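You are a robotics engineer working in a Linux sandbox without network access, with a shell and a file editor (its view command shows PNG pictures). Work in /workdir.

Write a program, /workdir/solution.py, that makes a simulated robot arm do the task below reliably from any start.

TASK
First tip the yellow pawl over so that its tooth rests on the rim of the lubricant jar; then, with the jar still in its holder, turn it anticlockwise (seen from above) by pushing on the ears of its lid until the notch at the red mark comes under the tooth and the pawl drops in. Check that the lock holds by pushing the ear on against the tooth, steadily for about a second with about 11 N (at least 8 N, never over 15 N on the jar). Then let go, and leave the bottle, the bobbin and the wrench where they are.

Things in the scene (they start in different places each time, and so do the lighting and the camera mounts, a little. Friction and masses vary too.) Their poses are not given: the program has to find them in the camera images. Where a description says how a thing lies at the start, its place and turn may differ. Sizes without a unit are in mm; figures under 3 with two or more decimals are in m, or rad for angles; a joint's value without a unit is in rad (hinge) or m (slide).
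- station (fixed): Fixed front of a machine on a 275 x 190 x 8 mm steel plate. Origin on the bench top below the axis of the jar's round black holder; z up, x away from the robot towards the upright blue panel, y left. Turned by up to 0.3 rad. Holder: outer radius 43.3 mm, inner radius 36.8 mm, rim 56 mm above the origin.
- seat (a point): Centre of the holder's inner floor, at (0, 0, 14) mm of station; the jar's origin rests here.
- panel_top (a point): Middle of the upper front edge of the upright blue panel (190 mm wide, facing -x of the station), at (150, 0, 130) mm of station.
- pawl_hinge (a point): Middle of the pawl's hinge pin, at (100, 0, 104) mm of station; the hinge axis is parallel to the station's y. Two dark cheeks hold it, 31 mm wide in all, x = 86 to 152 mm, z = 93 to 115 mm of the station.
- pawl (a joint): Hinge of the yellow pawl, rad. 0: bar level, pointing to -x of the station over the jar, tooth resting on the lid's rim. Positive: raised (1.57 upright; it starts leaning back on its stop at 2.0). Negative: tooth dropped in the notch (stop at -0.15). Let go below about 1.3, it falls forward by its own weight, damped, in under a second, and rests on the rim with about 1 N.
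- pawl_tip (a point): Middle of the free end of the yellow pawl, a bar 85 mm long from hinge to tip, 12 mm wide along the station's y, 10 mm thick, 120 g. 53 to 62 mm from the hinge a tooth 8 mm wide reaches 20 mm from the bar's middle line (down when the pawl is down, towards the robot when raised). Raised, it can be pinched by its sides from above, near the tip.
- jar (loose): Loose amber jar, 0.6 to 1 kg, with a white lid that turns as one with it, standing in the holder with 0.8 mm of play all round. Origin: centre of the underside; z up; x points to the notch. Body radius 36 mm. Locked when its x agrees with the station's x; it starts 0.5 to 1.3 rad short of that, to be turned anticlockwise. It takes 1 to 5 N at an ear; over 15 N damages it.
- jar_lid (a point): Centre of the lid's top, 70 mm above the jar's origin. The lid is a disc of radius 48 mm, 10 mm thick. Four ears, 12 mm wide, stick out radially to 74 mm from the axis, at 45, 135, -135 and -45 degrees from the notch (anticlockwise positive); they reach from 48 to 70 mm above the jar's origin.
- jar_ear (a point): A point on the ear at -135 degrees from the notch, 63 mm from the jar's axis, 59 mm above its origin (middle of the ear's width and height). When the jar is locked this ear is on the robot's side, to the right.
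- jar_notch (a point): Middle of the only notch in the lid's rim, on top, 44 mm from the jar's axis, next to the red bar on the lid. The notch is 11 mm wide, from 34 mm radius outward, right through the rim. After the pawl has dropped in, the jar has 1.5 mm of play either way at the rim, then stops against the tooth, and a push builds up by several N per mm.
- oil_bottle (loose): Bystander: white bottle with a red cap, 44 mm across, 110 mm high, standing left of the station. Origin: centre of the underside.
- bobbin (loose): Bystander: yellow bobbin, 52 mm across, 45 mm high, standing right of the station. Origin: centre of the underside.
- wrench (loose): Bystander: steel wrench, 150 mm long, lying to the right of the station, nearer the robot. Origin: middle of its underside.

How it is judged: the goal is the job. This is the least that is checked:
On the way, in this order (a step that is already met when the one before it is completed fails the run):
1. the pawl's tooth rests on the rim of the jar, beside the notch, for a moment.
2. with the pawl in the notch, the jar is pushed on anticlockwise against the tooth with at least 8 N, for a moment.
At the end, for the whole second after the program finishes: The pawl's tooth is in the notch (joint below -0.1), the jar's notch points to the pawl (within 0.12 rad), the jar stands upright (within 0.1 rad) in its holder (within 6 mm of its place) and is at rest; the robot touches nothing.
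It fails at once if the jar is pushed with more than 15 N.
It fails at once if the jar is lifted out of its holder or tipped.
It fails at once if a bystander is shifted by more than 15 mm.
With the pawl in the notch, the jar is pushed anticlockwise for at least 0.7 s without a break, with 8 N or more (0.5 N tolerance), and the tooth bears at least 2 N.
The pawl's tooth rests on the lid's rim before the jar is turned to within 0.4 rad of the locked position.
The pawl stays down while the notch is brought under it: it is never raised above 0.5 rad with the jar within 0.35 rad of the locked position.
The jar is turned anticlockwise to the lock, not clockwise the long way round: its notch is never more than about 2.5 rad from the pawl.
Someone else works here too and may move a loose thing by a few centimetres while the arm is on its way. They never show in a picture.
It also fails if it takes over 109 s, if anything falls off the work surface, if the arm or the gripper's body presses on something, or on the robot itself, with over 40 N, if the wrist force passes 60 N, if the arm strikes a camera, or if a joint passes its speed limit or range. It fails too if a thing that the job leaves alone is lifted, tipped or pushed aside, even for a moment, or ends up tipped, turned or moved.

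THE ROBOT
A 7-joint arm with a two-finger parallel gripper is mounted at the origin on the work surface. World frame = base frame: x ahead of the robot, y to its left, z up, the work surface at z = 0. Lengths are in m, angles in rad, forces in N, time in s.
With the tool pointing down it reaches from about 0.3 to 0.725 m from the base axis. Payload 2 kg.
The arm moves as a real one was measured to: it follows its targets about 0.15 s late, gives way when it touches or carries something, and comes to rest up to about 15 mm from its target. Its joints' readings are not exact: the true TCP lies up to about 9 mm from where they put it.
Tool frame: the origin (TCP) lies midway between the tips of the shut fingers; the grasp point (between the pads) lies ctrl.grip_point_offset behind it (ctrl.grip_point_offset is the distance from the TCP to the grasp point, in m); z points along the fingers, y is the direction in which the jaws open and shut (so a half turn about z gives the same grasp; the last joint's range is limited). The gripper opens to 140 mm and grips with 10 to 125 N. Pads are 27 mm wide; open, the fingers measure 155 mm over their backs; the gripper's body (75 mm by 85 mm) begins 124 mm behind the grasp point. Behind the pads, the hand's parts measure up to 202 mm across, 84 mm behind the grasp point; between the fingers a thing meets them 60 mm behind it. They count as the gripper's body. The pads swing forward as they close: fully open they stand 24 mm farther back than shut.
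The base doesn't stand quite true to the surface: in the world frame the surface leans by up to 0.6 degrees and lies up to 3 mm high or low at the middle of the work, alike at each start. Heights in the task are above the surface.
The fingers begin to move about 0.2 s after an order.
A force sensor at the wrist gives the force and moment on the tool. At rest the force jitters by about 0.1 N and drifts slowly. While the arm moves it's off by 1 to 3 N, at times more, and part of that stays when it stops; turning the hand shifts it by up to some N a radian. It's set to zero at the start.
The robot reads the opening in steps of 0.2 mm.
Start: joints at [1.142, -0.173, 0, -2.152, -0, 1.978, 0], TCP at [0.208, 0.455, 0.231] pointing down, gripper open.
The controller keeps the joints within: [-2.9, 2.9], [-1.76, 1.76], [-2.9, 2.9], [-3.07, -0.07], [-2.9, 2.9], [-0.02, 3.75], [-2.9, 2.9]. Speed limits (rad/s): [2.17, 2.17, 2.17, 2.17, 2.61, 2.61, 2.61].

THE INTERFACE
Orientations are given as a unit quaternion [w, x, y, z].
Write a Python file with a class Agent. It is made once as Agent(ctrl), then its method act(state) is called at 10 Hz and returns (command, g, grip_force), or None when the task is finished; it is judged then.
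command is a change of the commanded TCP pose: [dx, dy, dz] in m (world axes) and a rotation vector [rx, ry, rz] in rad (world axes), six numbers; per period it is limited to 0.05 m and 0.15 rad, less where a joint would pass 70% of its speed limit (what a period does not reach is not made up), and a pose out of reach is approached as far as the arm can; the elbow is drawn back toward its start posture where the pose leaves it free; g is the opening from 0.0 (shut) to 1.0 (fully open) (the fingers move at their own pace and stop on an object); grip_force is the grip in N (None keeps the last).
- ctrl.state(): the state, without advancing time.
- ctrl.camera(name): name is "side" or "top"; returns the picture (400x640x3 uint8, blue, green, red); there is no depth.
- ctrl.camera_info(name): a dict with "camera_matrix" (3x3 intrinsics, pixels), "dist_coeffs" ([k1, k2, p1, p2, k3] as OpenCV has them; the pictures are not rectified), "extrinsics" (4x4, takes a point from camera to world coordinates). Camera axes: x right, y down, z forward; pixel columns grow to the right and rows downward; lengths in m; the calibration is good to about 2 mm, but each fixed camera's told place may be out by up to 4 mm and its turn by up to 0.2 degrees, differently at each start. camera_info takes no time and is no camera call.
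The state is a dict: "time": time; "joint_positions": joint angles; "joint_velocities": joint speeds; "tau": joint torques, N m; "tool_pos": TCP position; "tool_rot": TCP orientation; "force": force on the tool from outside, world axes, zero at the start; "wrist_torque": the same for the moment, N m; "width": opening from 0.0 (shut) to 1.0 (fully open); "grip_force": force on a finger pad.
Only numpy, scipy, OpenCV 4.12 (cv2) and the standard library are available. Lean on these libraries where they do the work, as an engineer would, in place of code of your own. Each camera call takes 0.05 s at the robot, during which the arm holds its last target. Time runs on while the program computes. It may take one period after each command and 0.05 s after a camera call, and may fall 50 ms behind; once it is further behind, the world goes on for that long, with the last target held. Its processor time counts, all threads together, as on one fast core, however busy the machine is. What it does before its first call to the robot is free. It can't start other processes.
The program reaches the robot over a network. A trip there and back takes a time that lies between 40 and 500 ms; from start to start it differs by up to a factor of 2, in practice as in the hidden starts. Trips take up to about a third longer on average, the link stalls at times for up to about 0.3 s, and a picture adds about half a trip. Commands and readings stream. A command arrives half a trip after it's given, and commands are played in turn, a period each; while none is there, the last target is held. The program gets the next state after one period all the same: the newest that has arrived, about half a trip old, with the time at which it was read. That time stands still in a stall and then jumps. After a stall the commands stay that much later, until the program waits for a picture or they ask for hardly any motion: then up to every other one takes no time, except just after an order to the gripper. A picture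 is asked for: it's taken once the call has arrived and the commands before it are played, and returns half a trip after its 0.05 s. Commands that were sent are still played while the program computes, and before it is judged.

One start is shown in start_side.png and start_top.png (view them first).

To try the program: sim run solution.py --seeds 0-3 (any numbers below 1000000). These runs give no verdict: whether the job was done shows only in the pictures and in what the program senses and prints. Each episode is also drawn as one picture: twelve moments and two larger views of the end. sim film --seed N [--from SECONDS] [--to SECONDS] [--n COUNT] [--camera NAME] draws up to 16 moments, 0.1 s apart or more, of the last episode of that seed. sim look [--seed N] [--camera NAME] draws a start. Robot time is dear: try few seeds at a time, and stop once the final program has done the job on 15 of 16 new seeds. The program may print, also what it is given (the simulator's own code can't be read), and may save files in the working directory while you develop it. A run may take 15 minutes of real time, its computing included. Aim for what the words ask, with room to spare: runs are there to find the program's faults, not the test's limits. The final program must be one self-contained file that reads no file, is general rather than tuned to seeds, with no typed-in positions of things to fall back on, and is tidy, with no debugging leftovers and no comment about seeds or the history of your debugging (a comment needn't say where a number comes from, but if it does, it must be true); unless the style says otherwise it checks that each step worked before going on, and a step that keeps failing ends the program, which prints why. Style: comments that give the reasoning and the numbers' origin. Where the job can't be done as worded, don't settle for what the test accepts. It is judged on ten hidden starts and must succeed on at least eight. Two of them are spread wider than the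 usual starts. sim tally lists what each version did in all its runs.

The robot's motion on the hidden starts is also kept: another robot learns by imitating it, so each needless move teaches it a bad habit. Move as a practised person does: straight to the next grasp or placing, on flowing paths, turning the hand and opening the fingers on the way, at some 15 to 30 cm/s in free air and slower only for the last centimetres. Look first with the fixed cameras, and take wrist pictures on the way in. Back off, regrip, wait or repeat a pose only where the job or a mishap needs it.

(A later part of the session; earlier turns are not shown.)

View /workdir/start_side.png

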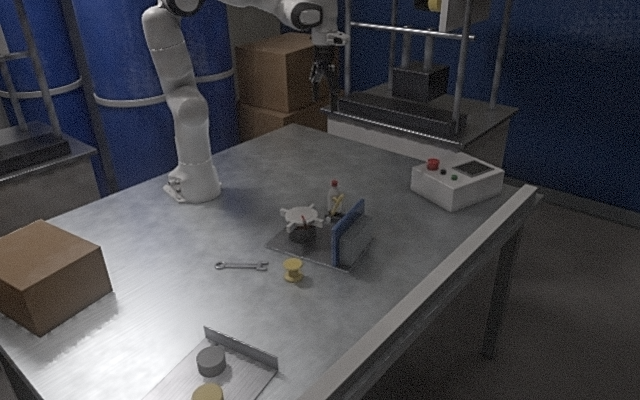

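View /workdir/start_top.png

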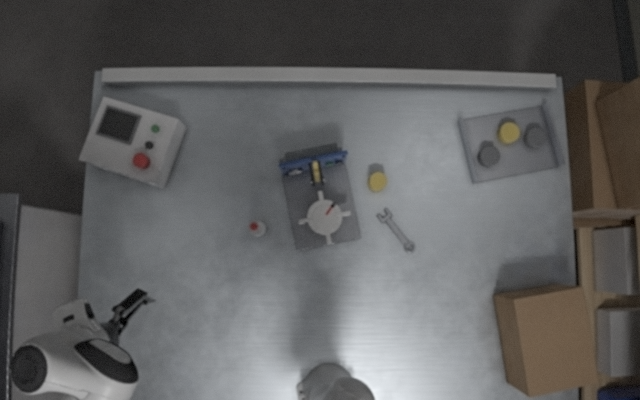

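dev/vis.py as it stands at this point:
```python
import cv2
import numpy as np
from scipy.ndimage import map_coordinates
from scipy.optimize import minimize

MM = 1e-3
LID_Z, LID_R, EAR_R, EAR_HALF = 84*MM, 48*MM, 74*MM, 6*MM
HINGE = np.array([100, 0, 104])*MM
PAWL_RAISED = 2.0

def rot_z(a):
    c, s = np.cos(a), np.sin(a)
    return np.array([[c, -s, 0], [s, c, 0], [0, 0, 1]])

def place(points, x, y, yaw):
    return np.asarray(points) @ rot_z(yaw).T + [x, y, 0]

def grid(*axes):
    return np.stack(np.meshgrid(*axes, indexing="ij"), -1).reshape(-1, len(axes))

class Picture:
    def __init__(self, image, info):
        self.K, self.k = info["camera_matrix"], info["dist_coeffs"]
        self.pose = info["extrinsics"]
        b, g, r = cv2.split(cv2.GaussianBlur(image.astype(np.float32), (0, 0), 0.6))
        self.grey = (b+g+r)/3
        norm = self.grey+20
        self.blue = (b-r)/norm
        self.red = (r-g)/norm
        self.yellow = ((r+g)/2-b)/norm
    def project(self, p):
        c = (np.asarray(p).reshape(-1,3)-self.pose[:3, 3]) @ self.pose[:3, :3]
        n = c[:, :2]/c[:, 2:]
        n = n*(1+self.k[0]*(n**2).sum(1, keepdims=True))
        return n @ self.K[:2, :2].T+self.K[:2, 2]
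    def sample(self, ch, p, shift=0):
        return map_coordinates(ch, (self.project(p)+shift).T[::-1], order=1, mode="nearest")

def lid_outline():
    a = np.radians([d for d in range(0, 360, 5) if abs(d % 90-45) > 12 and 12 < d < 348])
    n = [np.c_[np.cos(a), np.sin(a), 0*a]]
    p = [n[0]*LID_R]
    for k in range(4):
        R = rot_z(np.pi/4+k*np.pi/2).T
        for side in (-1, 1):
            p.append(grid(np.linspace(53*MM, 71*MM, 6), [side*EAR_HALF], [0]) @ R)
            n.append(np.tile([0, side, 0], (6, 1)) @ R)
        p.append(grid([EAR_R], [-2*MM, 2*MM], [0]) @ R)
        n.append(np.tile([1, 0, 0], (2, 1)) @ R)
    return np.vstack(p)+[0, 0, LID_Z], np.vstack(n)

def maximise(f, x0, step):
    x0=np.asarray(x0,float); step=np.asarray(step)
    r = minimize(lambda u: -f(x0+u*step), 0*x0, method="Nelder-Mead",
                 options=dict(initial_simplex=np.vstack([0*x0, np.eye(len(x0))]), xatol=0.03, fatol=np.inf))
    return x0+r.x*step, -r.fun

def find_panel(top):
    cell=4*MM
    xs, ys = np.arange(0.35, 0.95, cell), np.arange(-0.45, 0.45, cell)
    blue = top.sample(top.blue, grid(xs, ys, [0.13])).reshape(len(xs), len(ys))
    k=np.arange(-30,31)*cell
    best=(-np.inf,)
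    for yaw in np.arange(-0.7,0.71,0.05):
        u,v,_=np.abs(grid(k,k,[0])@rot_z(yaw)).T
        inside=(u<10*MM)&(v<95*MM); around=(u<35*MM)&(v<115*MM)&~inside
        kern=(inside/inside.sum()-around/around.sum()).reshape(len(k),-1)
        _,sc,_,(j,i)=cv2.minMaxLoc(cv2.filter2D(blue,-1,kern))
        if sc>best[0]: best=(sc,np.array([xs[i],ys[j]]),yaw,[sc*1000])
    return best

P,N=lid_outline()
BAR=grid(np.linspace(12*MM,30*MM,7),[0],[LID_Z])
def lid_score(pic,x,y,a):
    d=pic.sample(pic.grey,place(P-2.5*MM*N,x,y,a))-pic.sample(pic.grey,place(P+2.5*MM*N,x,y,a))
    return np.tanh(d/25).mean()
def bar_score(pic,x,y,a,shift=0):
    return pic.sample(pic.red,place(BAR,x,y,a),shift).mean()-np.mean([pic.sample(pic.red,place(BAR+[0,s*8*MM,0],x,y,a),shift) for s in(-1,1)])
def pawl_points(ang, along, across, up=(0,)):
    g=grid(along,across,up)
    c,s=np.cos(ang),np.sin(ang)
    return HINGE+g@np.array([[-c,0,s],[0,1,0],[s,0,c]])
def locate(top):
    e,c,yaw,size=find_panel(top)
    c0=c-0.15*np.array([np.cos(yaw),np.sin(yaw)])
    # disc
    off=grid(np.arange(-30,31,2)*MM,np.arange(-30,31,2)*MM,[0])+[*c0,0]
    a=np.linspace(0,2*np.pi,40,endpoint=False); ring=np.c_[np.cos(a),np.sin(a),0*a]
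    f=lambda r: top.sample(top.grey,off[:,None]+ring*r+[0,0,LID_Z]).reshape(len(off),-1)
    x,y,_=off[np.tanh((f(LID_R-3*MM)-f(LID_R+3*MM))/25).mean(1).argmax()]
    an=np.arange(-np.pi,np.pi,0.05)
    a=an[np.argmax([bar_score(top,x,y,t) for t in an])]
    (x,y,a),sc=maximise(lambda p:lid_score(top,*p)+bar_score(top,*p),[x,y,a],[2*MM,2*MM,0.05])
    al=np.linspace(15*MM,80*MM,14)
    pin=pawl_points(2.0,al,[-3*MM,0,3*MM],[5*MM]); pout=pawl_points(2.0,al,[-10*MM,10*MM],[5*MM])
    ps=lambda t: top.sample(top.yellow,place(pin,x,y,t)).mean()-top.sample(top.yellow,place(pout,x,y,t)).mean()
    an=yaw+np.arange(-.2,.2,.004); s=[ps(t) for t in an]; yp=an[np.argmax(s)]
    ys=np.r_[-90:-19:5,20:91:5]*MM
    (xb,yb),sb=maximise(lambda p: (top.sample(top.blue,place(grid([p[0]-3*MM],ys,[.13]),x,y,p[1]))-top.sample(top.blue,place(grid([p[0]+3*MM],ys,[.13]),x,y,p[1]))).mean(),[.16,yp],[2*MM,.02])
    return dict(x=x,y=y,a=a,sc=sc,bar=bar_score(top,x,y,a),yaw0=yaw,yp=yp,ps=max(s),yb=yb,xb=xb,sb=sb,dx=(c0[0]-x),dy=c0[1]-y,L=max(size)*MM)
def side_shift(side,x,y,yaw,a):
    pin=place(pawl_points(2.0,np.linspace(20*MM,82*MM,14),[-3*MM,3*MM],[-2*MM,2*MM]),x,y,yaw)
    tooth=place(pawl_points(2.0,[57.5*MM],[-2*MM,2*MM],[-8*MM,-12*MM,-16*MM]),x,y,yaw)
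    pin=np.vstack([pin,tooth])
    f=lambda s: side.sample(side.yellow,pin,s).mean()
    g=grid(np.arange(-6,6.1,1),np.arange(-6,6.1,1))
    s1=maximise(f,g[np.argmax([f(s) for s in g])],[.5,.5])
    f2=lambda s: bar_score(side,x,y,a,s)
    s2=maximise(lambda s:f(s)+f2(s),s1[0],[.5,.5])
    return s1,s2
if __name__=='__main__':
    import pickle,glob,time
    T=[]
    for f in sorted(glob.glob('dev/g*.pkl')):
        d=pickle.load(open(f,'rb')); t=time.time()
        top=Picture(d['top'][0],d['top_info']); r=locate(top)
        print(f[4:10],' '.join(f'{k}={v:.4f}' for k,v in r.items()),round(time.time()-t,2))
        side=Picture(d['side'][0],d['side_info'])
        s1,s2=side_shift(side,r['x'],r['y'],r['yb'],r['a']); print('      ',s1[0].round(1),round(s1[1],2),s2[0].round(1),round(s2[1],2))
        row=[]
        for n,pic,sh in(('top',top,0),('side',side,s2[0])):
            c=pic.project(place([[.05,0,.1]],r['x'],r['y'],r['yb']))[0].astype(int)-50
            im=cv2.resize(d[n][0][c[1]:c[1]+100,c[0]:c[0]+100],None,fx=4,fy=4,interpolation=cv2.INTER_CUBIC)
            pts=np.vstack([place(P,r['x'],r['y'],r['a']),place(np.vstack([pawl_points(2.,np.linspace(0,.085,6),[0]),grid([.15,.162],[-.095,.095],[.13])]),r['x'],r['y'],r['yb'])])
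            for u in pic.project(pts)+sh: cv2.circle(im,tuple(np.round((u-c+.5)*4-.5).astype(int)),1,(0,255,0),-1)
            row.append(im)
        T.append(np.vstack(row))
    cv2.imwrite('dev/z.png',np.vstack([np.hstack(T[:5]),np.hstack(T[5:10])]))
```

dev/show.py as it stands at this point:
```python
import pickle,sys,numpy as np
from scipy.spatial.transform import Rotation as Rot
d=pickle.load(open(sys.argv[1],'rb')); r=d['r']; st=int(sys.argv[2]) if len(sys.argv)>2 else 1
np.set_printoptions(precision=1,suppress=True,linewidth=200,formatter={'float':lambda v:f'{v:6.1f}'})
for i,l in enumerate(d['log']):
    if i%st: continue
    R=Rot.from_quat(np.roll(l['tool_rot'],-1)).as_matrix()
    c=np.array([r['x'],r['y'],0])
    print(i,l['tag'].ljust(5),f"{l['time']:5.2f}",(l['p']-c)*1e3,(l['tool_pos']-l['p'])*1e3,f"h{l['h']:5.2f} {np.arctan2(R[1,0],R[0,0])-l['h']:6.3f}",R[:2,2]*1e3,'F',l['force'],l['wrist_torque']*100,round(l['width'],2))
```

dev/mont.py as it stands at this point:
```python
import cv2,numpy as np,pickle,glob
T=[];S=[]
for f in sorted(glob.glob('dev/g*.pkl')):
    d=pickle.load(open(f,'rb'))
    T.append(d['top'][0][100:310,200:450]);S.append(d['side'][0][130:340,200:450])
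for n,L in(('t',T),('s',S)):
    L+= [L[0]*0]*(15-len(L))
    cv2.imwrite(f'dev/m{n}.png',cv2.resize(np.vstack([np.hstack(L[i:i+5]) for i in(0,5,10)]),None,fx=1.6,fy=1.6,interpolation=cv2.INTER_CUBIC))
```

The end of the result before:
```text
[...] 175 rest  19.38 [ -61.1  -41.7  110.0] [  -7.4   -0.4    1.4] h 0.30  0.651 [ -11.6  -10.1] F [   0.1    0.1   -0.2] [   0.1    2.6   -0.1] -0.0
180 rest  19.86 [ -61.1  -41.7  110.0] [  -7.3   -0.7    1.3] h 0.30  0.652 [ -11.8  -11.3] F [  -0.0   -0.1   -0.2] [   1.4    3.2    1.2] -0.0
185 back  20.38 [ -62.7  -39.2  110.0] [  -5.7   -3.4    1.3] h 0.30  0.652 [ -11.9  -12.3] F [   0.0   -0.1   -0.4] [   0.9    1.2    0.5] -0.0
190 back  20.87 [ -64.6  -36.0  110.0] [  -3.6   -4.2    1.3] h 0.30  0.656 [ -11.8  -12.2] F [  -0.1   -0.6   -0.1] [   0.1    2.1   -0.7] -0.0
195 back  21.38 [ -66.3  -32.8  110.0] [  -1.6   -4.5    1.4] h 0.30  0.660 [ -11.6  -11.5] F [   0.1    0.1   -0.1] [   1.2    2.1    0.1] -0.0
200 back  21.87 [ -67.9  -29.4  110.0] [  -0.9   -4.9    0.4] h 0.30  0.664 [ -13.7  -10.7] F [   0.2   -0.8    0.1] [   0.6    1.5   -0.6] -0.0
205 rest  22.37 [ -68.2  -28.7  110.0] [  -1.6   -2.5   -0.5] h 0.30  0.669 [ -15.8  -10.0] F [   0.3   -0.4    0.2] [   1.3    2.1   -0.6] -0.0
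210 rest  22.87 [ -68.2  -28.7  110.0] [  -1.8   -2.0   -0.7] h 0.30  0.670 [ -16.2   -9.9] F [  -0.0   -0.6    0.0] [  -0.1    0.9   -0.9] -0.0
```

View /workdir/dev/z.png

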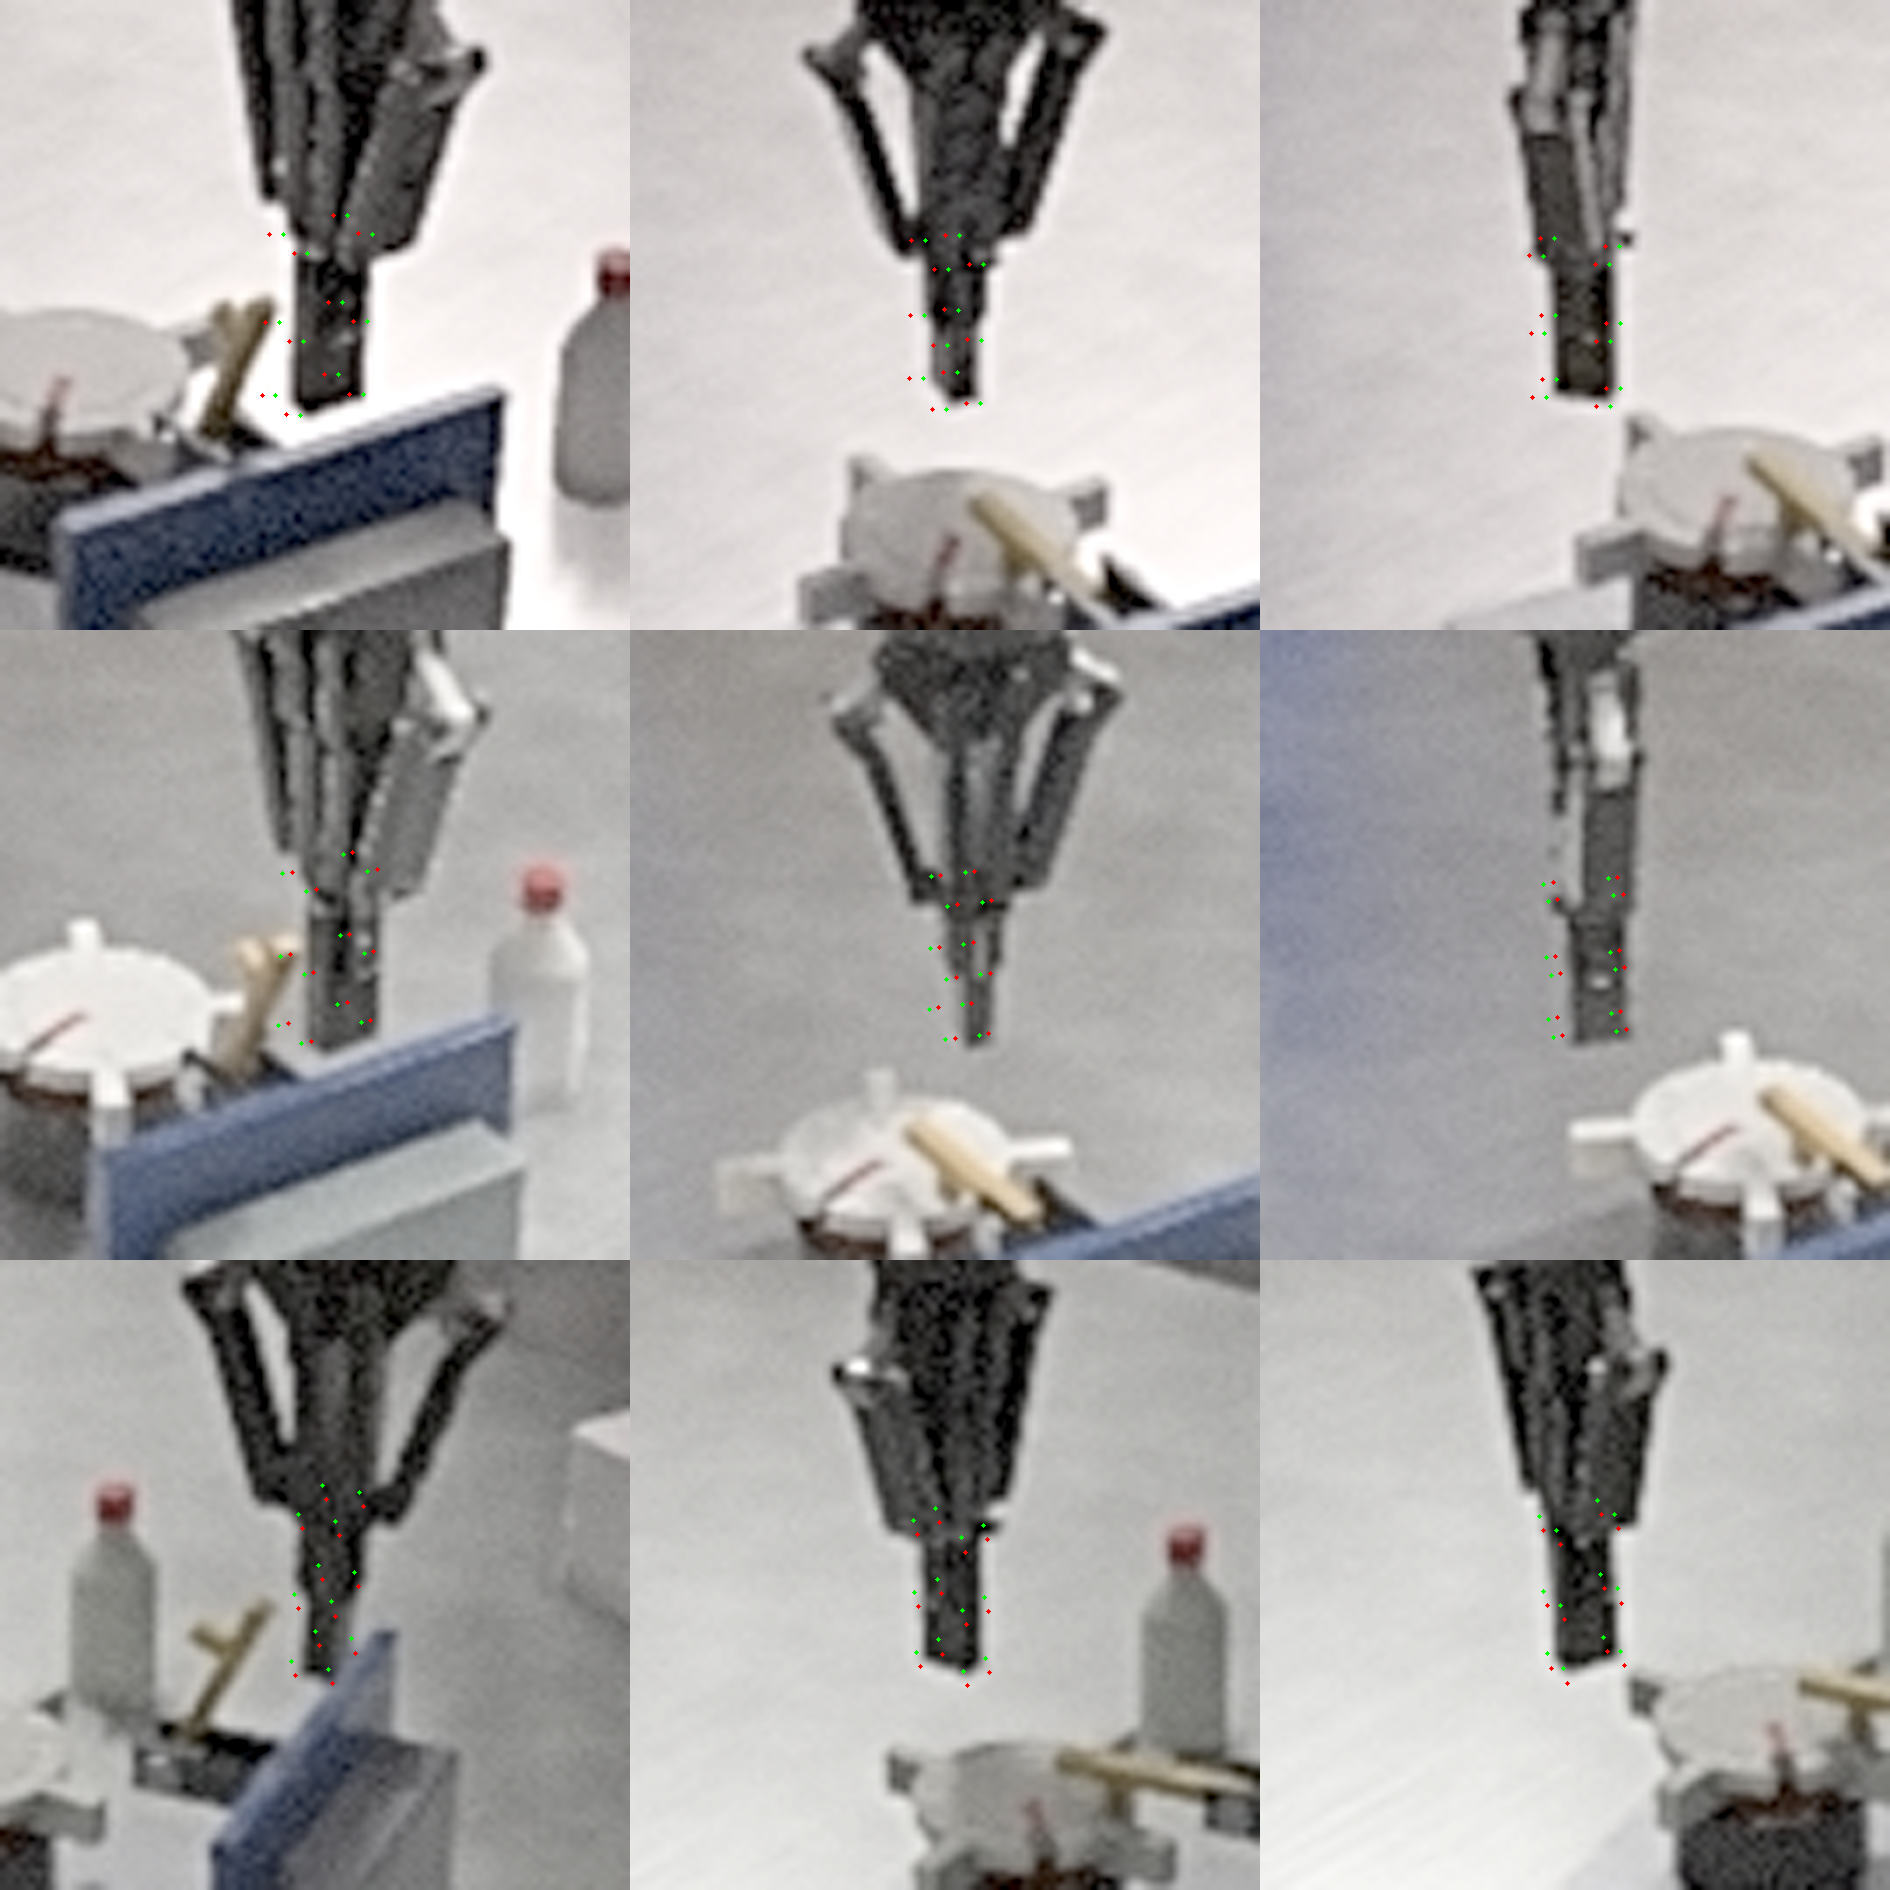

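```bash
cd /workdir; cat > solution.py <<'E'
"""Tip the pawl onto the jar's lid, turn the jar until it locks, and prove the lock.

The shut fingers are the only tool: they sweep the pawl over from behind, come
down between two ears of the lid and push one ear round against the tooth.

The top camera finds the station and the notch. The arm then hides them from
above, so the side camera checks the pawl and measures the fingertips against
the jar, which cancels most of the cameras' and the joints' errors. The wrist
force governs the push.

Sizes of things are the task's. Lengths are in m, angles in rad, forces in N.
"""
import cv2
import numpy as np
from scipy.interpolate import BSpline
from scipy.ndimage import map_coordinates
from scipy.optimize import minimize
from scipy.spatial.transform import Rotation

MM = 1e-3
PERIOD = 0.1
ATTEMPTS = 3

# The station, in its own frame.
LID_Z = 84 * MM                     # seat 14 mm + jar 70 mm
LID_RADIUS = 48 * MM
EAR_REACH = 74 * MM
EAR_HALF_WIDTH = 6 * MM
PANEL_X, PANEL_Z, PANEL_HALF_WIDTH = 150 * MM, 130 * MM, 95 * MM
HINGE = np.array([100, 0, 104]) * MM
PAWL_RAISED = 2.0
# Of the four ears, this one stays on the robot's side, clear of pawl and panel.
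EAR_FROM_NOTCH = np.radians(225)

# The shut fingertips as the side camera shows them: half sizes along the tool's x and y.
TIP_HALF_WIDTH, TIP_HALF_THICKNESS = 11 * MM, 6 * MM

# The TCP while it pushes. The 27 mm pad's inner edge is then at 57.5 mm: 9.5 mm
# clear of the rim and 16.5 mm inside the ear's end. Brushing the rim is felt and
# yielded to, missing the ear is not, hence the lean to the inside.
PUSH_RADIUS = 71 * MM
PUSH_Z = 64 * MM                    # the ears span 62 to 84 mm
HOVER_Z = 115 * MM
LANDING_RADIUS = 82 * MM            # come down 20 mm clear of the lid ...
LANDING_LEAD = 0.35                 # ... and 25 mm short of the ear

TEST_FORCE = 11.0
TEST_TIME = 1.2

AIR_SPEED = 0.28
NEAR_SPEED = 0.08
ACCELERATION = 0.6
TURN_RATE = 1.1                     # the controller drops what exceeds 1.5 rad/s


class StepFailed(Exception):
    """A step cannot be completed; the message says why."""


# ---------------------------------------------------------------- geometry

def unit(angle):
    return np.array([np.cos(angle), np.sin(angle), 0.0])


def wrap(angle):
    return (angle + np.pi) % (2 * np.pi) - np.pi


def grid(*axes):
    """Every combination of the axes' values, one per row."""
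    return np.stack(np.meshgrid(*axes, indexing="ij"), -1).reshape(-1, len(axes))


def place(points, origin, yaw):
    """World positions of points given in an upright frame."""
    return np.asarray(points) @ [unit(yaw), unit(yaw + np.pi / 2), [0, 0, 1]] + origin


def pawl_points(angle, along, across, above):
    """A grid of points on the pawl at a hinge angle, in the station's frame."""
    c, s = np.cos(angle), np.sin(angle)
    return HINGE + grid(along, across, above) * MM @ [[-c, 0, s], [0, 1, 0], [s, 0, c]]


def lid_outline():
    """Points on the edge of the lid's top, and their outward normals, with the notch along x."""
    normals = [unit(np.radians(d)) for d in range(15, 350, 5) if abs(d % 90 - 45) > 12]
    points = [n * LID_RADIUS for n in normals]
    for ear in np.radians([45, 135, 225, 315]):
        for sideways in (unit(ear + np.pi / 2), unit(ear - np.pi / 2)):
            for radius in np.linspace(53, 71, 6) * MM:
                points.append(radius * unit(ear) + EAR_HALF_WIDTH * sideways)
                normals.append(sideways)
            points.append(EAR_REACH * unit(ear) + 2 * MM * sideways)
            normals.append(unit(ear))
    return np.array(points) + [0, 0, LID_Z], np.array(normals)


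LID_EDGE, LID_NORMALS = lid_outline()


def tool_rotation(heading, tilt, outward):
    """Fingers down, the tool's x at `heading`, then the tips swung by `tilt` towards `outward`."""
    return (Rotation.from_rotvec(tilt * unit(outward - np.pi / 2))
            * Rotation.from_euler("xz", [np.pi, heading]))


# ------------------------------------------------------------------ vision

def best_of(score, candidates):
    return max(candidates, key=score)


def refine(score, start, step):
    """The local maximum of `score` near `start`; `step` gives each parameter's scale."""
    start, step = np.asarray(start, float), np.asarray(step)
    simplex = np.vstack([np.zeros(len(start)), np.eye(len(start))])
    found = minimize(lambda u: -score(start + u * step), simplex[0], method="Nelder-Mead",
                     options={"initial_simplex": simplex, "xatol": 0.05, "fatol": np.inf})
    return start + found.x * step


class Picture:
    """A camera picture that is read at world points."""

    def __init__(self, image, info):
        self.info = info
        b, g, r = cv2.split(cv2.GaussianBlur(image.astype(np.float32), (0, 0), 0.6))
        self.grey = (b + g + r) / 3
        # Colours relative to brightness outlast the lighting; the 20 calms the noise in the dark.
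        level = self.grey + 20
        self.blue = (b - r) / level
        self.red = (r - g) / level
        self.yellow = ((r + g) / 2 - b) / level

    def project(self, points):
        """Pixels of world points. Written out because cv2.projectPoints, which also
        works out derivatives, is too slow for the searches while the arm waits."""
        pose, matrix = self.info["extrinsics"], self.info["camera_matrix"]
        k1, k2, p1, p2, k3 = self.info["dist_coeffs"]
        x, y, z = ((np.reshape(points, (-1, 3)) - pose[:3, 3]) @ pose[:3, :3]).T
        x, y = x / z, y / z
        r2 = x * x + y * y
        radial = 1 + r2 * (k1 + r2 * (k2 + r2 * k3))
        bent = np.c_[x * radial + 2 * p1 * x * y + p2 * (r2 + 2 * x * x),
                     y * radial + 2 * p2 * x * y + p1 * (r2 + 2 * y * y)]
        return bent @ matrix[:2, :2].T + matrix[:2, 2]

    def read(self, channel, points, shift=0.0):
        """A channel's values where the points show, moved by `shift` pixels."""
        return map_coordinates(channel, (self.project(points) + shift).T[::-1], order=1, mode="nearest")

    def edge(self, inside, outside, shift=0.0):
        """How much brighter it is inside than outside, -1 to 1, so that glints count little."""
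        return np.tanh((self.read(self.grey, inside, shift) - self.read(self.grey, outside, shift)) / 25)

    def lid_edge(self, origin, notch, shift=0.0):
        gap = 2.5 * MM * LID_NORMALS        # about a pixel
        return self.edge(place(LID_EDGE - gap, origin, notch), place(LID_EDGE + gap, origin, notch), shift)

    def red_bar(self, origin, notch, shift=0.0):
        """How much redder the lid is on the line to the notch than 8 mm to either side."""
        points = grid(np.linspace(12, 30, 7) * MM, [-8 * MM, 0, 8 * MM], [LID_Z])
        red = self.read(self.red, place(points, origin, notch), shift).reshape(-1, 3)
        return red.mean(0) @ [-0.5, 1, -0.5]

    def yellow_bar(self, origin, yaw, angle, shift=0.0):
        """How yellow the picture is on the outer part of the pawl at a hinge angle."""
        points = pawl_points(angle, np.linspace(30, 82, 12), [-3, 3], [-2, 2])
        return self.read(self.yellow, place(points, origin, yaw), shift).mean()


def find_panel(top):
    """A rough station origin and yaw: the best match of a blue strip as long as the panel."""
    cell = 4 * MM
    xs, ys = np.arange(0.35, 0.95, cell), np.arange(-0.45, 0.45, cell)     # what the arm can work on
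    blue = top.read(top.blue, grid(xs, ys, [PANEL_Z])).reshape(len(xs), len(ys))
    span = np.arange(-30, 31) * cell
    matches = []
    for yaw in np.arange(-0.7, 0.71, 0.05):
        depth, width, _ = np.abs(place(grid(span, span, [0]), 0, -yaw)).T
        strip = (depth < 10 * MM) & (width < PANEL_HALF_WIDTH)
        around = (depth < 35 * MM) & (width < PANEL_HALF_WIDTH + 20 * MM) & ~strip
        kernel = (strip / strip.sum() - around / around.sum()).reshape(len(span), -1)
        _, score, _, (j, i) = cv2.minMaxLoc(cv2.filter2D(blue, -1, kernel))
        matches.append((score, xs[i], ys[j], yaw))
    score, x, y, yaw = max(matches)
    if score < 0.05:                        # the panel scores 0.12 to 0.25
        raise StepFailed("the blue panel is not in the top picture")
    return np.array([x, y, 0]) - PANEL_X * unit(yaw), yaw


def find_station(top):
    """The station's origin and yaw, and the notch's direction, from the top picture."""
    origin, yaw = find_panel(top)

    # The lid roughly, as a bright disc with a red bar, then exactly, by its whole outline.
    span = np.arange(-24, 25, 2) * MM
    centres = origin + grid(span, span, [0])
    ring = np.array([unit(a) for a in np.linspace(0, 2 * np.pi, 40, endpoint=False)])
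    inside, outside = (centres[:, None] + ring * (LID_RADIUS + d) + [0, 0, LID_Z] for d in (-3 * MM, 3 * MM))
    origin = centres[top.edge(inside, outside).reshape(len(centres), -1).mean(1).argmax()]
    notch = best_of(lambda a: top.red_bar(origin, a), np.arange(-np.pi, np.pi, 0.05))

    def lid_score(p):
        return top.lid_edge([*p[:2], 0], p[2]).mean() + top.red_bar([*p[:2], 0], p[2])

    x, y, notch = refine(lid_score, [*origin[:2], notch], [2 * MM, 2 * MM, 0.05])
    origin = np.array([x, y, 0])
    # A true fit scores 0.5 to 1 on the outline and 0.07 to 0.1 on the bar.
    if top.lid_edge(origin, notch).mean() < 0.15 or top.red_bar(origin, notch) < 0.03:
        raise StepFailed("the lid and its red bar are not in front of the panel")

    # The yaw from the panel's back edge, the longest clean line on the station.
    def edge_score(p):
        along = np.linspace(-90, 90, 37) * MM
        front, back = (top.read(top.blue, place(grid([p[0] + d], along, [PANEL_Z]), origin, p[1]))
                       for d in (-3 * MM, 3 * MM))
        return (front - back).mean()

    start = best_of(edge_score, grid(PANEL_X + np.arange(6, 21, 2) * MM, yaw + np.arange(-0.09, 0.1, 0.03)))
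    _, yaw = refine(edge_score, start, [2 * MM, 0.02])
    return origin, yaw, yaw + wrap(notch - yaw)


def find_shift(score):
    """The pixel shift with the best score. The errors the task allows for add up to under 7 pixels."""
    span = np.arange(-7.0, 8.0)
    return refine(score, best_of(score, grid(span, span)), [0.5, 0.5])


def station_shift(side, origin, yaw, notch):
    """How many pixels from the top camera's estimate the side camera shows the station."""
    def score(shift):
        # From the side the lid may be lighter or darker than the bench behind it.
        return (side.yellow_bar(origin, yaw, PAWL_RAISED, shift) + side.red_bar(origin, notch, shift)
                + 0.3 * np.abs(side.lid_edge(origin, notch, shift)).mean())
    return find_shift(score)


def fingertip_shift(side, position, rotation):
    """How many pixels from the joints' reading the side camera shows the shut fingertips.

    Returns None if they do not stand out from what is behind them.
    """
    x, y, down = rotation.as_matrix().T
    sight = position - side.info["extrinsics"][:3, 3]
    across = np.cross(sight, down)
    across /= np.linalg.norm(across)
    half = TIP_HALF_WIDTH * abs(across @ x) + TIP_HALF_THICKNESS * abs(across @ y)
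    spine = position - np.outer(np.linspace(2, 30, 10) * MM, down)
    # The lower end of the silhouette is the bottom edge nearest the camera.
    toward = np.cross(across, down)
    toward *= -np.sign(toward @ sight)
    depth = min(TIP_HALF_WIDTH / (abs(toward @ x) + 1e-6), TIP_HALF_THICKNESS / (abs(toward @ y) + 1e-6))
    end = position + depth * toward + np.outer([-0.5, 0, 0.5], half * across)
    borders = [(spine + half * across, across), (spine - half * across, -across), (end, down)]

    def score(shift):
        darker = [np.log((side.read(side.grey, points + 3.5 * MM * normal, shift) + 10)
                         / (side.read(side.grey, points - 3.5 * MM * normal, shift) + 10)).mean()
                  for points, normal in borders]
        return np.mean(darker)

    shift = find_shift(score)
    return shift if score(shift) > 0.08 else None


def displacement(side, point, pixels, pixel_noise):
    """The likeliest displacement of `point` that moves it by `pixels` in the side picture.

    One picture says nothing along its line of sight, so it is weighed against the
    typical error: about half the limits given for the cameras and the joints.
    """
    slope = (side.project(point + MM * np.eye(3)) - side.project(point)).T / MM
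    prior = np.diag(np.array([4.5, 4.5, 3.5]) * MM) ** 2
    return prior @ slope.T @ np.linalg.solve(slope @ prior @ slope.T + pixel_noise ** 2 * np.eye(2), pixels)


# ------------------------------------------------------------------- motion

def flowing_path(poses, speeds):
    """One pose per period along a smooth curve, from rest to rest.

    A pose is (x, y, z, heading, tilt). The curve begins and ends on the outer poses
    and rounds off the inner ones; `speeds` limits the TCP's speed near each.
    """
    degree = min(3, len(poses) - 1)
    knots = np.r_[[0] * degree, np.linspace(0, 1, len(poses) - degree + 1), [1] * degree]
    curve = BSpline(knots, np.c_[poses, speeds], degree)(np.linspace(0, 1, 400))
    steps = np.diff(curve, axis=0)
    # Turning counts as distance, so that the turn rate is limited along with the speed.
    limit = curve[:, 5].copy()
    lengths = np.maximum(np.linalg.norm(steps[:, :3], axis=1),
                         np.linalg.norm(steps[:, 3:5], axis=1) * limit[1:] / TURN_RATE) + 1e-9
    limit[[0, -1]] = 0
    for i, length in enumerate(lengths):
        limit[i + 1] = min(limit[i + 1], np.sqrt(limit[i] ** 2 + 2 * ACCELERATION * length))
    for i, length in reversed(list(enumerate(lengths))):
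        limit[i] = min(limit[i], np.sqrt(limit[i + 1] ** 2 + 2 * ACCELERATION * length))
    times = np.r_[0, np.cumsum(2 * lengths / (limit[1:] + limit[:-1]))]
    ticks = np.linspace(0, times[-1], int(np.ceil(times[-1] / PERIOD)) + 1)[1:]
    return np.array([np.interp(ticks, times, column) for column in curve[:, :5].T]).T


class Agent:
    """Runs `job`, a generator that yields the pose to command in each period."""

    def __init__(self, ctrl):
        self.ctrl = ctrl
        self.state = None
        self.target = None
        self.steps = self.job()

    def act(self, state):
        self.state = state
        if self.target is None:
            x_axis = self.rotation().apply([1, 0, 0])
            self.target = np.r_[state["tool_pos"], np.arctan2(x_axis[1], x_axis[0]), 0.0]
        try:
            pose = np.array(next(self.steps))
        except StopIteration:
            return None
        except StepFailed as reason:
            print(f"Stopped: {reason}.")
            return None
        turn = tool_rotation(*pose[3:], self.yaw) * tool_rotation(*self.target[3:], self.yaw).inv()
        command = np.r_[pose[:3] - self.target[:3], turn.as_rotvec()]
        self.target = pose
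        return command, 0.0, 40.0           # the fingers shut on the way in and stay shut

    def rotation(self):
        return Rotation.from_quat(np.roll(self.state["tool_rot"], -1))

    def picture(self, name):
        picture = Picture(self.ctrl.camera(name), self.ctrl.camera_info(name))
        self.state = self.ctrl.state()
        return picture

    def move(self, *legs):
        """Flow from the present target through (pose, speed) pairs."""
        poses, speeds = zip(*legs)
        yield from flowing_path([self.target, *poses], [speeds[0], *speeds])

    # ---- the job

    def job(self):
        self.survey()
        yield from self.tip_pawl()
        yield from self.turn_jar()
        side=self.picture('side'); print('pawl',self.pawl_angle(side))

    def survey(self):
        self.seen_origin, self.yaw, self.notch = find_station(self.picture("top"))
        side = self.picture("side")
        self.shift = station_shift(side, self.seen_origin, self.yaw, self.notch)
        self.origin = self.seen_origin + displacement(side, self.seen_origin, self.shift, 1.8)

    def pawl_angle(self, side):
        return best_of(lambda a: side.yellow_bar(self.seen_origin, self.yaw, a, self.shift),
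                       np.arange(-0.3, 2.1, 0.01))

    def ear_pose(self, notch, radius=PUSH_RADIUS, z=PUSH_Z):
        """The pose with a finger's back flat on the ear's trailing side, the notch being at `notch`."""
        ear = notch + EAR_FROM_NOTCH
        return np.r_[place([radius, -EAR_HALF_WIDTH - TIP_HALF_THICKNESS, z], self.origin, ear), ear - np.pi, 0.0]

    def tip_pawl(self):
        reach = np.linalg.norm(place([170 * MM, 0, 0], self.origin, self.yaw)[:2])
        tilt = np.arcsin(np.clip((reach - 0.69) / 0.35, 0, 0.45))

        def pose(x, y, z, tilt=tilt):
            return np.r_[place(np.array([x, y, z]) * MM, self.origin, self.yaw), self.yaw - np.pi / 2, tilt]

        hover = self.ear_pose(self.notch - LANDING_LEAD, LANDING_RADIUS, HOVER_Z)
        yield from self.move((pose(150, 110, 225), AIR_SPEED), (pose(182, 25, 195), 0.2), (pose(175, 0, 166), 0.1),
                             (pose(140, 0, 166), NEAR_SPEED), (pose(100, 0, 168), NEAR_SPEED), (pose(65, 0, 170), NEAR_SPEED),
                             (np.r_[hover[:2], 165 * MM, hover[3:]], 0.25), (hover, 0.15))
        yield self.target
        side = self.picture("side")
        tips = fingertip_shift(side, self.state["tool_pos"], self.rotation())
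        print('pawl', self.pawl_angle(side), self.shift, tips)
        if abs(self.pawl_angle(side)) > 0.3:
            raise StepFailed('pawl')
        if tips is not None:
            self.origin = self.seen_origin + displacement(side, self.state["tool_pos"], self.shift - tips, 0.6)

    def turn_jar(self):
        trim = np.zeros(5)
        zero = self.state["force"].copy()
        notch = self.notch - LANDING_LEAD
        yield from self.move((self.ear_pose(notch, LANDING_RADIUS, PUSH_Z), NEAR_SPEED),
                             (self.ear_pose(notch + 0.1), 0.05))
        notch += 0.1
        held = 0
        dr = dz = 0.0
        for _ in range(300):
            offset = self.state["tool_pos"] - self.origin
            ear = np.arctan2(offset[1], offset[0]) + np.arctan2(12 * MM, PUSH_RADIUS)
            force = self.state["force"] - zero
            push = -force @ unit(ear + np.pi / 2)
            dr += 0.08 * (PUSH_RADIUS - offset @ unit(ear))
            dz += 0.08 * (PUSH_Z - offset[2])
            speed = 0.03 if notch < self.yaw - 0.2 else 0.005
            speed = min(speed, max(0.001 * (TEST_FORCE - push), -0.005)) if push > 6 else speed
            notch += speed * PERIOD / PUSH_RADIUS
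            self.dbg = [wrap(ear - EAR_FROM_NOTCH - self.yaw)*71, (notch - self.yaw)*71, push, force @ unit(ear), force[2], dr*1e3, dz*1e3, offset @ unit(ear)*1e3, offset[2]*1e3]
            held += push > 10
            if held > 25 or notch > self.yaw + 0.8:
                break
            yield self.ear_pose(min(notch, self.yaw), PUSH_RADIUS + dr, PUSH_Z + dz) + np.r_[max(0, notch - self.yaw) * PUSH_RADIUS * unit(self.yaw + EAR_FROM_NOTCH + np.pi / 2), 0, 0]
        self.picture('side')
        yield from self.move((self.ear_pose(self.yaw - 0.2), 0.04), (self.ear_pose(self.yaw - 0.25, 80 * MM), 0.05), (self.ear_pose(self.yaw - 0.25, 85 * MM, 0.14), 0.15))
        for _ in range(8):
            yield self.target
E
cat > dev/tail.py <<'E'

import pickle
_A=Agent
class Agent(_A):
    def __init__(s,c):
        super().__init__(c); s.log=[]; s.pics=[]; s.dbg=None
    def picture(s,name):
        im=s.ctrl.camera(name); s.state=s.ctrl.state(); s.pics.append((name,im,len(s.log),s.state)); return Picture(im,s.ctrl.camera_info(name))
    def act(s,st):
        s.dbg=None
        out=super().act(st)
        g=s.steps; tag=''
        while g is not None and hasattr(g,'gi_code'):
            if g.gi_code.co_name!='move': tag=g.gi_code.co_name
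            g=g.gi_yieldfrom
        s.log.append(dict(st,p=s.target.copy(),dbg=s.dbg,tag=tag,origin=getattr(s,'origin',None)))
        if out is None:
            k=int(abs(s.ctrl.camera_info('top')['extrinsics'][0,3])*1e7)%100000
            v={a:getattr(s,a,None) for a in('origin','seen_origin','yaw','notch','shift')}
            pickle.dump(dict(log=s.log,pics=s.pics,v=v,info={n:s.ctrl.camera_info(n) for n in('top','side')}),open(f'/workdir/dev/r{k}.pkl','wb')); print('log',k)
        return out
E
cat > dev/show.py <<'E'
import pickle,sys,numpy as np
sys.path.insert(0,'.')
from solution import *
d=pickle.load(open(sys.argv[1],'rb')); v=d['v']; st=int(sys.argv[2]); a=int(sys.argv[3]) if len(sys.argv)>3 else 0
np.set_printoptions(linewidth=200,formatter={'float':lambda v:f'{v:5.1f}'})
for i,l in enumerate(d['log']):
    if i%st or i<a: continue
    f=lambda p: place(p[:3]-v['origin'],0,-v['yaw'])*1e3
    if l['dbg'] is not None: print(i,f"{l['time']:5.2f}",np.array(l['dbg']))
    else: print(i,l['tag'][:8],f"{l['time']:5.2f}",f(l['p']),f(l['tool_pos']),l['p'][3:],'F',l['force'])
E
cat > dev/vt.py <<'E'
import pickle,sys,glob,time
sys.path.insert(0,'.')
from solution import *
for f in sorted(glob.glob('dev/g*.pkl')):
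    d=pickle.load(open(f,'rb')); t=time.time()
    o,yaw,n=find_station(Picture(d['top'][0],d['top_info'])); t1=time.time()
    side=Picture(d['side'][0],d['side_info']); s=station_shift(side,o,yaw,n)
    print(f,o.round(4),round(yaw,3),round(n-yaw,3),s.round(1),round(t1-t,2),round(time.time()-t1,2), round(best_of(lambda a: side.red_bar(o,a,s),np.arange(-3,1,.02))-n,2),round(side.red_bar(o,n,s),3))
E
python3 dev/vt.py; cat solution.py dev/tail.py > dev/run.py; sim run dev/run.py --seeds 0-1
```

```text
dev/g0.pkl [0.5304 0.0693 0.    ] 0.264 -0.968 [0.4 1.9] 0.13 0.08 0.02 0.081
dev/g1.pkl [ 0.5734 -0.0299  0.    ] -0.284 -0.722 [-2.  -0.4] 0.11 0.08 0.01 0.078
dev/g10099.pkl [0.5672 0.1536 0.    ] -0.136 -1.309 [-3.5 -1.6] 0.11 0.08 0.0 0.062
dev/g26697.pkl [ 0.5052 -0.0479  0.    ] -0.217 -0.619 [-1.4 -1.4] 0.1 0.09 0.04 0.028
dev/g39997.pkl [ 0.4908 -0.0359  0.    ] -0.292 -1.188 [ 0.4 -0.6] 0.11 0.08 0.0 0.052
dev/g45045.pkl [0.5256 0.022  0.    ] -0.078 -1.031 [2.2 0.4] 0.1 0.08 0.01 0.108
dev/g50199.pkl [0.5507 0.0172 0.    ] 0.161 -0.562 [-2.9 -1.4] 0.16 0.14 0.02 0.045
dev/g54009.pkl [0.5425 0.2069 0.    ] -0.194 -1.211 [-1.8 -0.2] 0.15 0.08 0.0 0.048
dev/g55738.pkl [0.5272 0.2024 0.    ] -0.142 -0.663 [-0.3 -0.6] 0.1 0.08 -0.01 0.075
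dev/g55903.pkl [ 0.5055 -0.0057  0.    ] -0.245 -1.257 [1.2 0. ] 0.1 0.08 -0.04 0.045
dev/g63536.pkl [0.4865 0.0975 0.    ] 0.173 -1.001 [-0.2  0. ] 0.1 0.08 0.01 0.084
dev/g67420.pkl [0.4417 0.1236 0.    ] -0.115 -1.279 [-0.7 -0.7] 0.1 0.08 -0.01 0.037
dev/g82028.pkl [0.555  0.1149 0.    ] -0.247 -1.163 [-1.4 -0.1] 0.11 0.08 -0.01 0.067
dev/g99001.pkl [ 0.4908 -0.0044  0.    ] 0.049 -1.177 [0.7 0.8] 0.1 0.08 -0.01 0.094
seed 0: ran (24.5 s, 0.29 s of it while the program computed)
  peaks (forces smoothed over 0.04 s; joint_speed as a share of its limit): {'wrist_N': 15.79, 'joint_speed': 0.38}
  printed:
    pawl -0.009999999999999731 [-1.9838562  -0.46330261] [ 0.05969238 -1.57348633]
    pawl -0.16999999999999987
    log 18719
seed 1: ran (26.69 s, 0.47 s of it while the program computed)
  peaks (forces smoothed over 0.04 s; joint_speed as a share of its limit): {'wrist_N': 16.12, 'joint_speed': 0.37}
  printed:
    pawl -0.01999999999999974 [0.39450645 1.86893749] [-0.26613817 -0.64676645]
    pawl -0.1999999999999999
    log 60560
seed 0 drawn, picture: /workdir/pics/film_19_0.png
seed 1 drawn, picture: /workdir/pics/film_19_1.png
2 run
```

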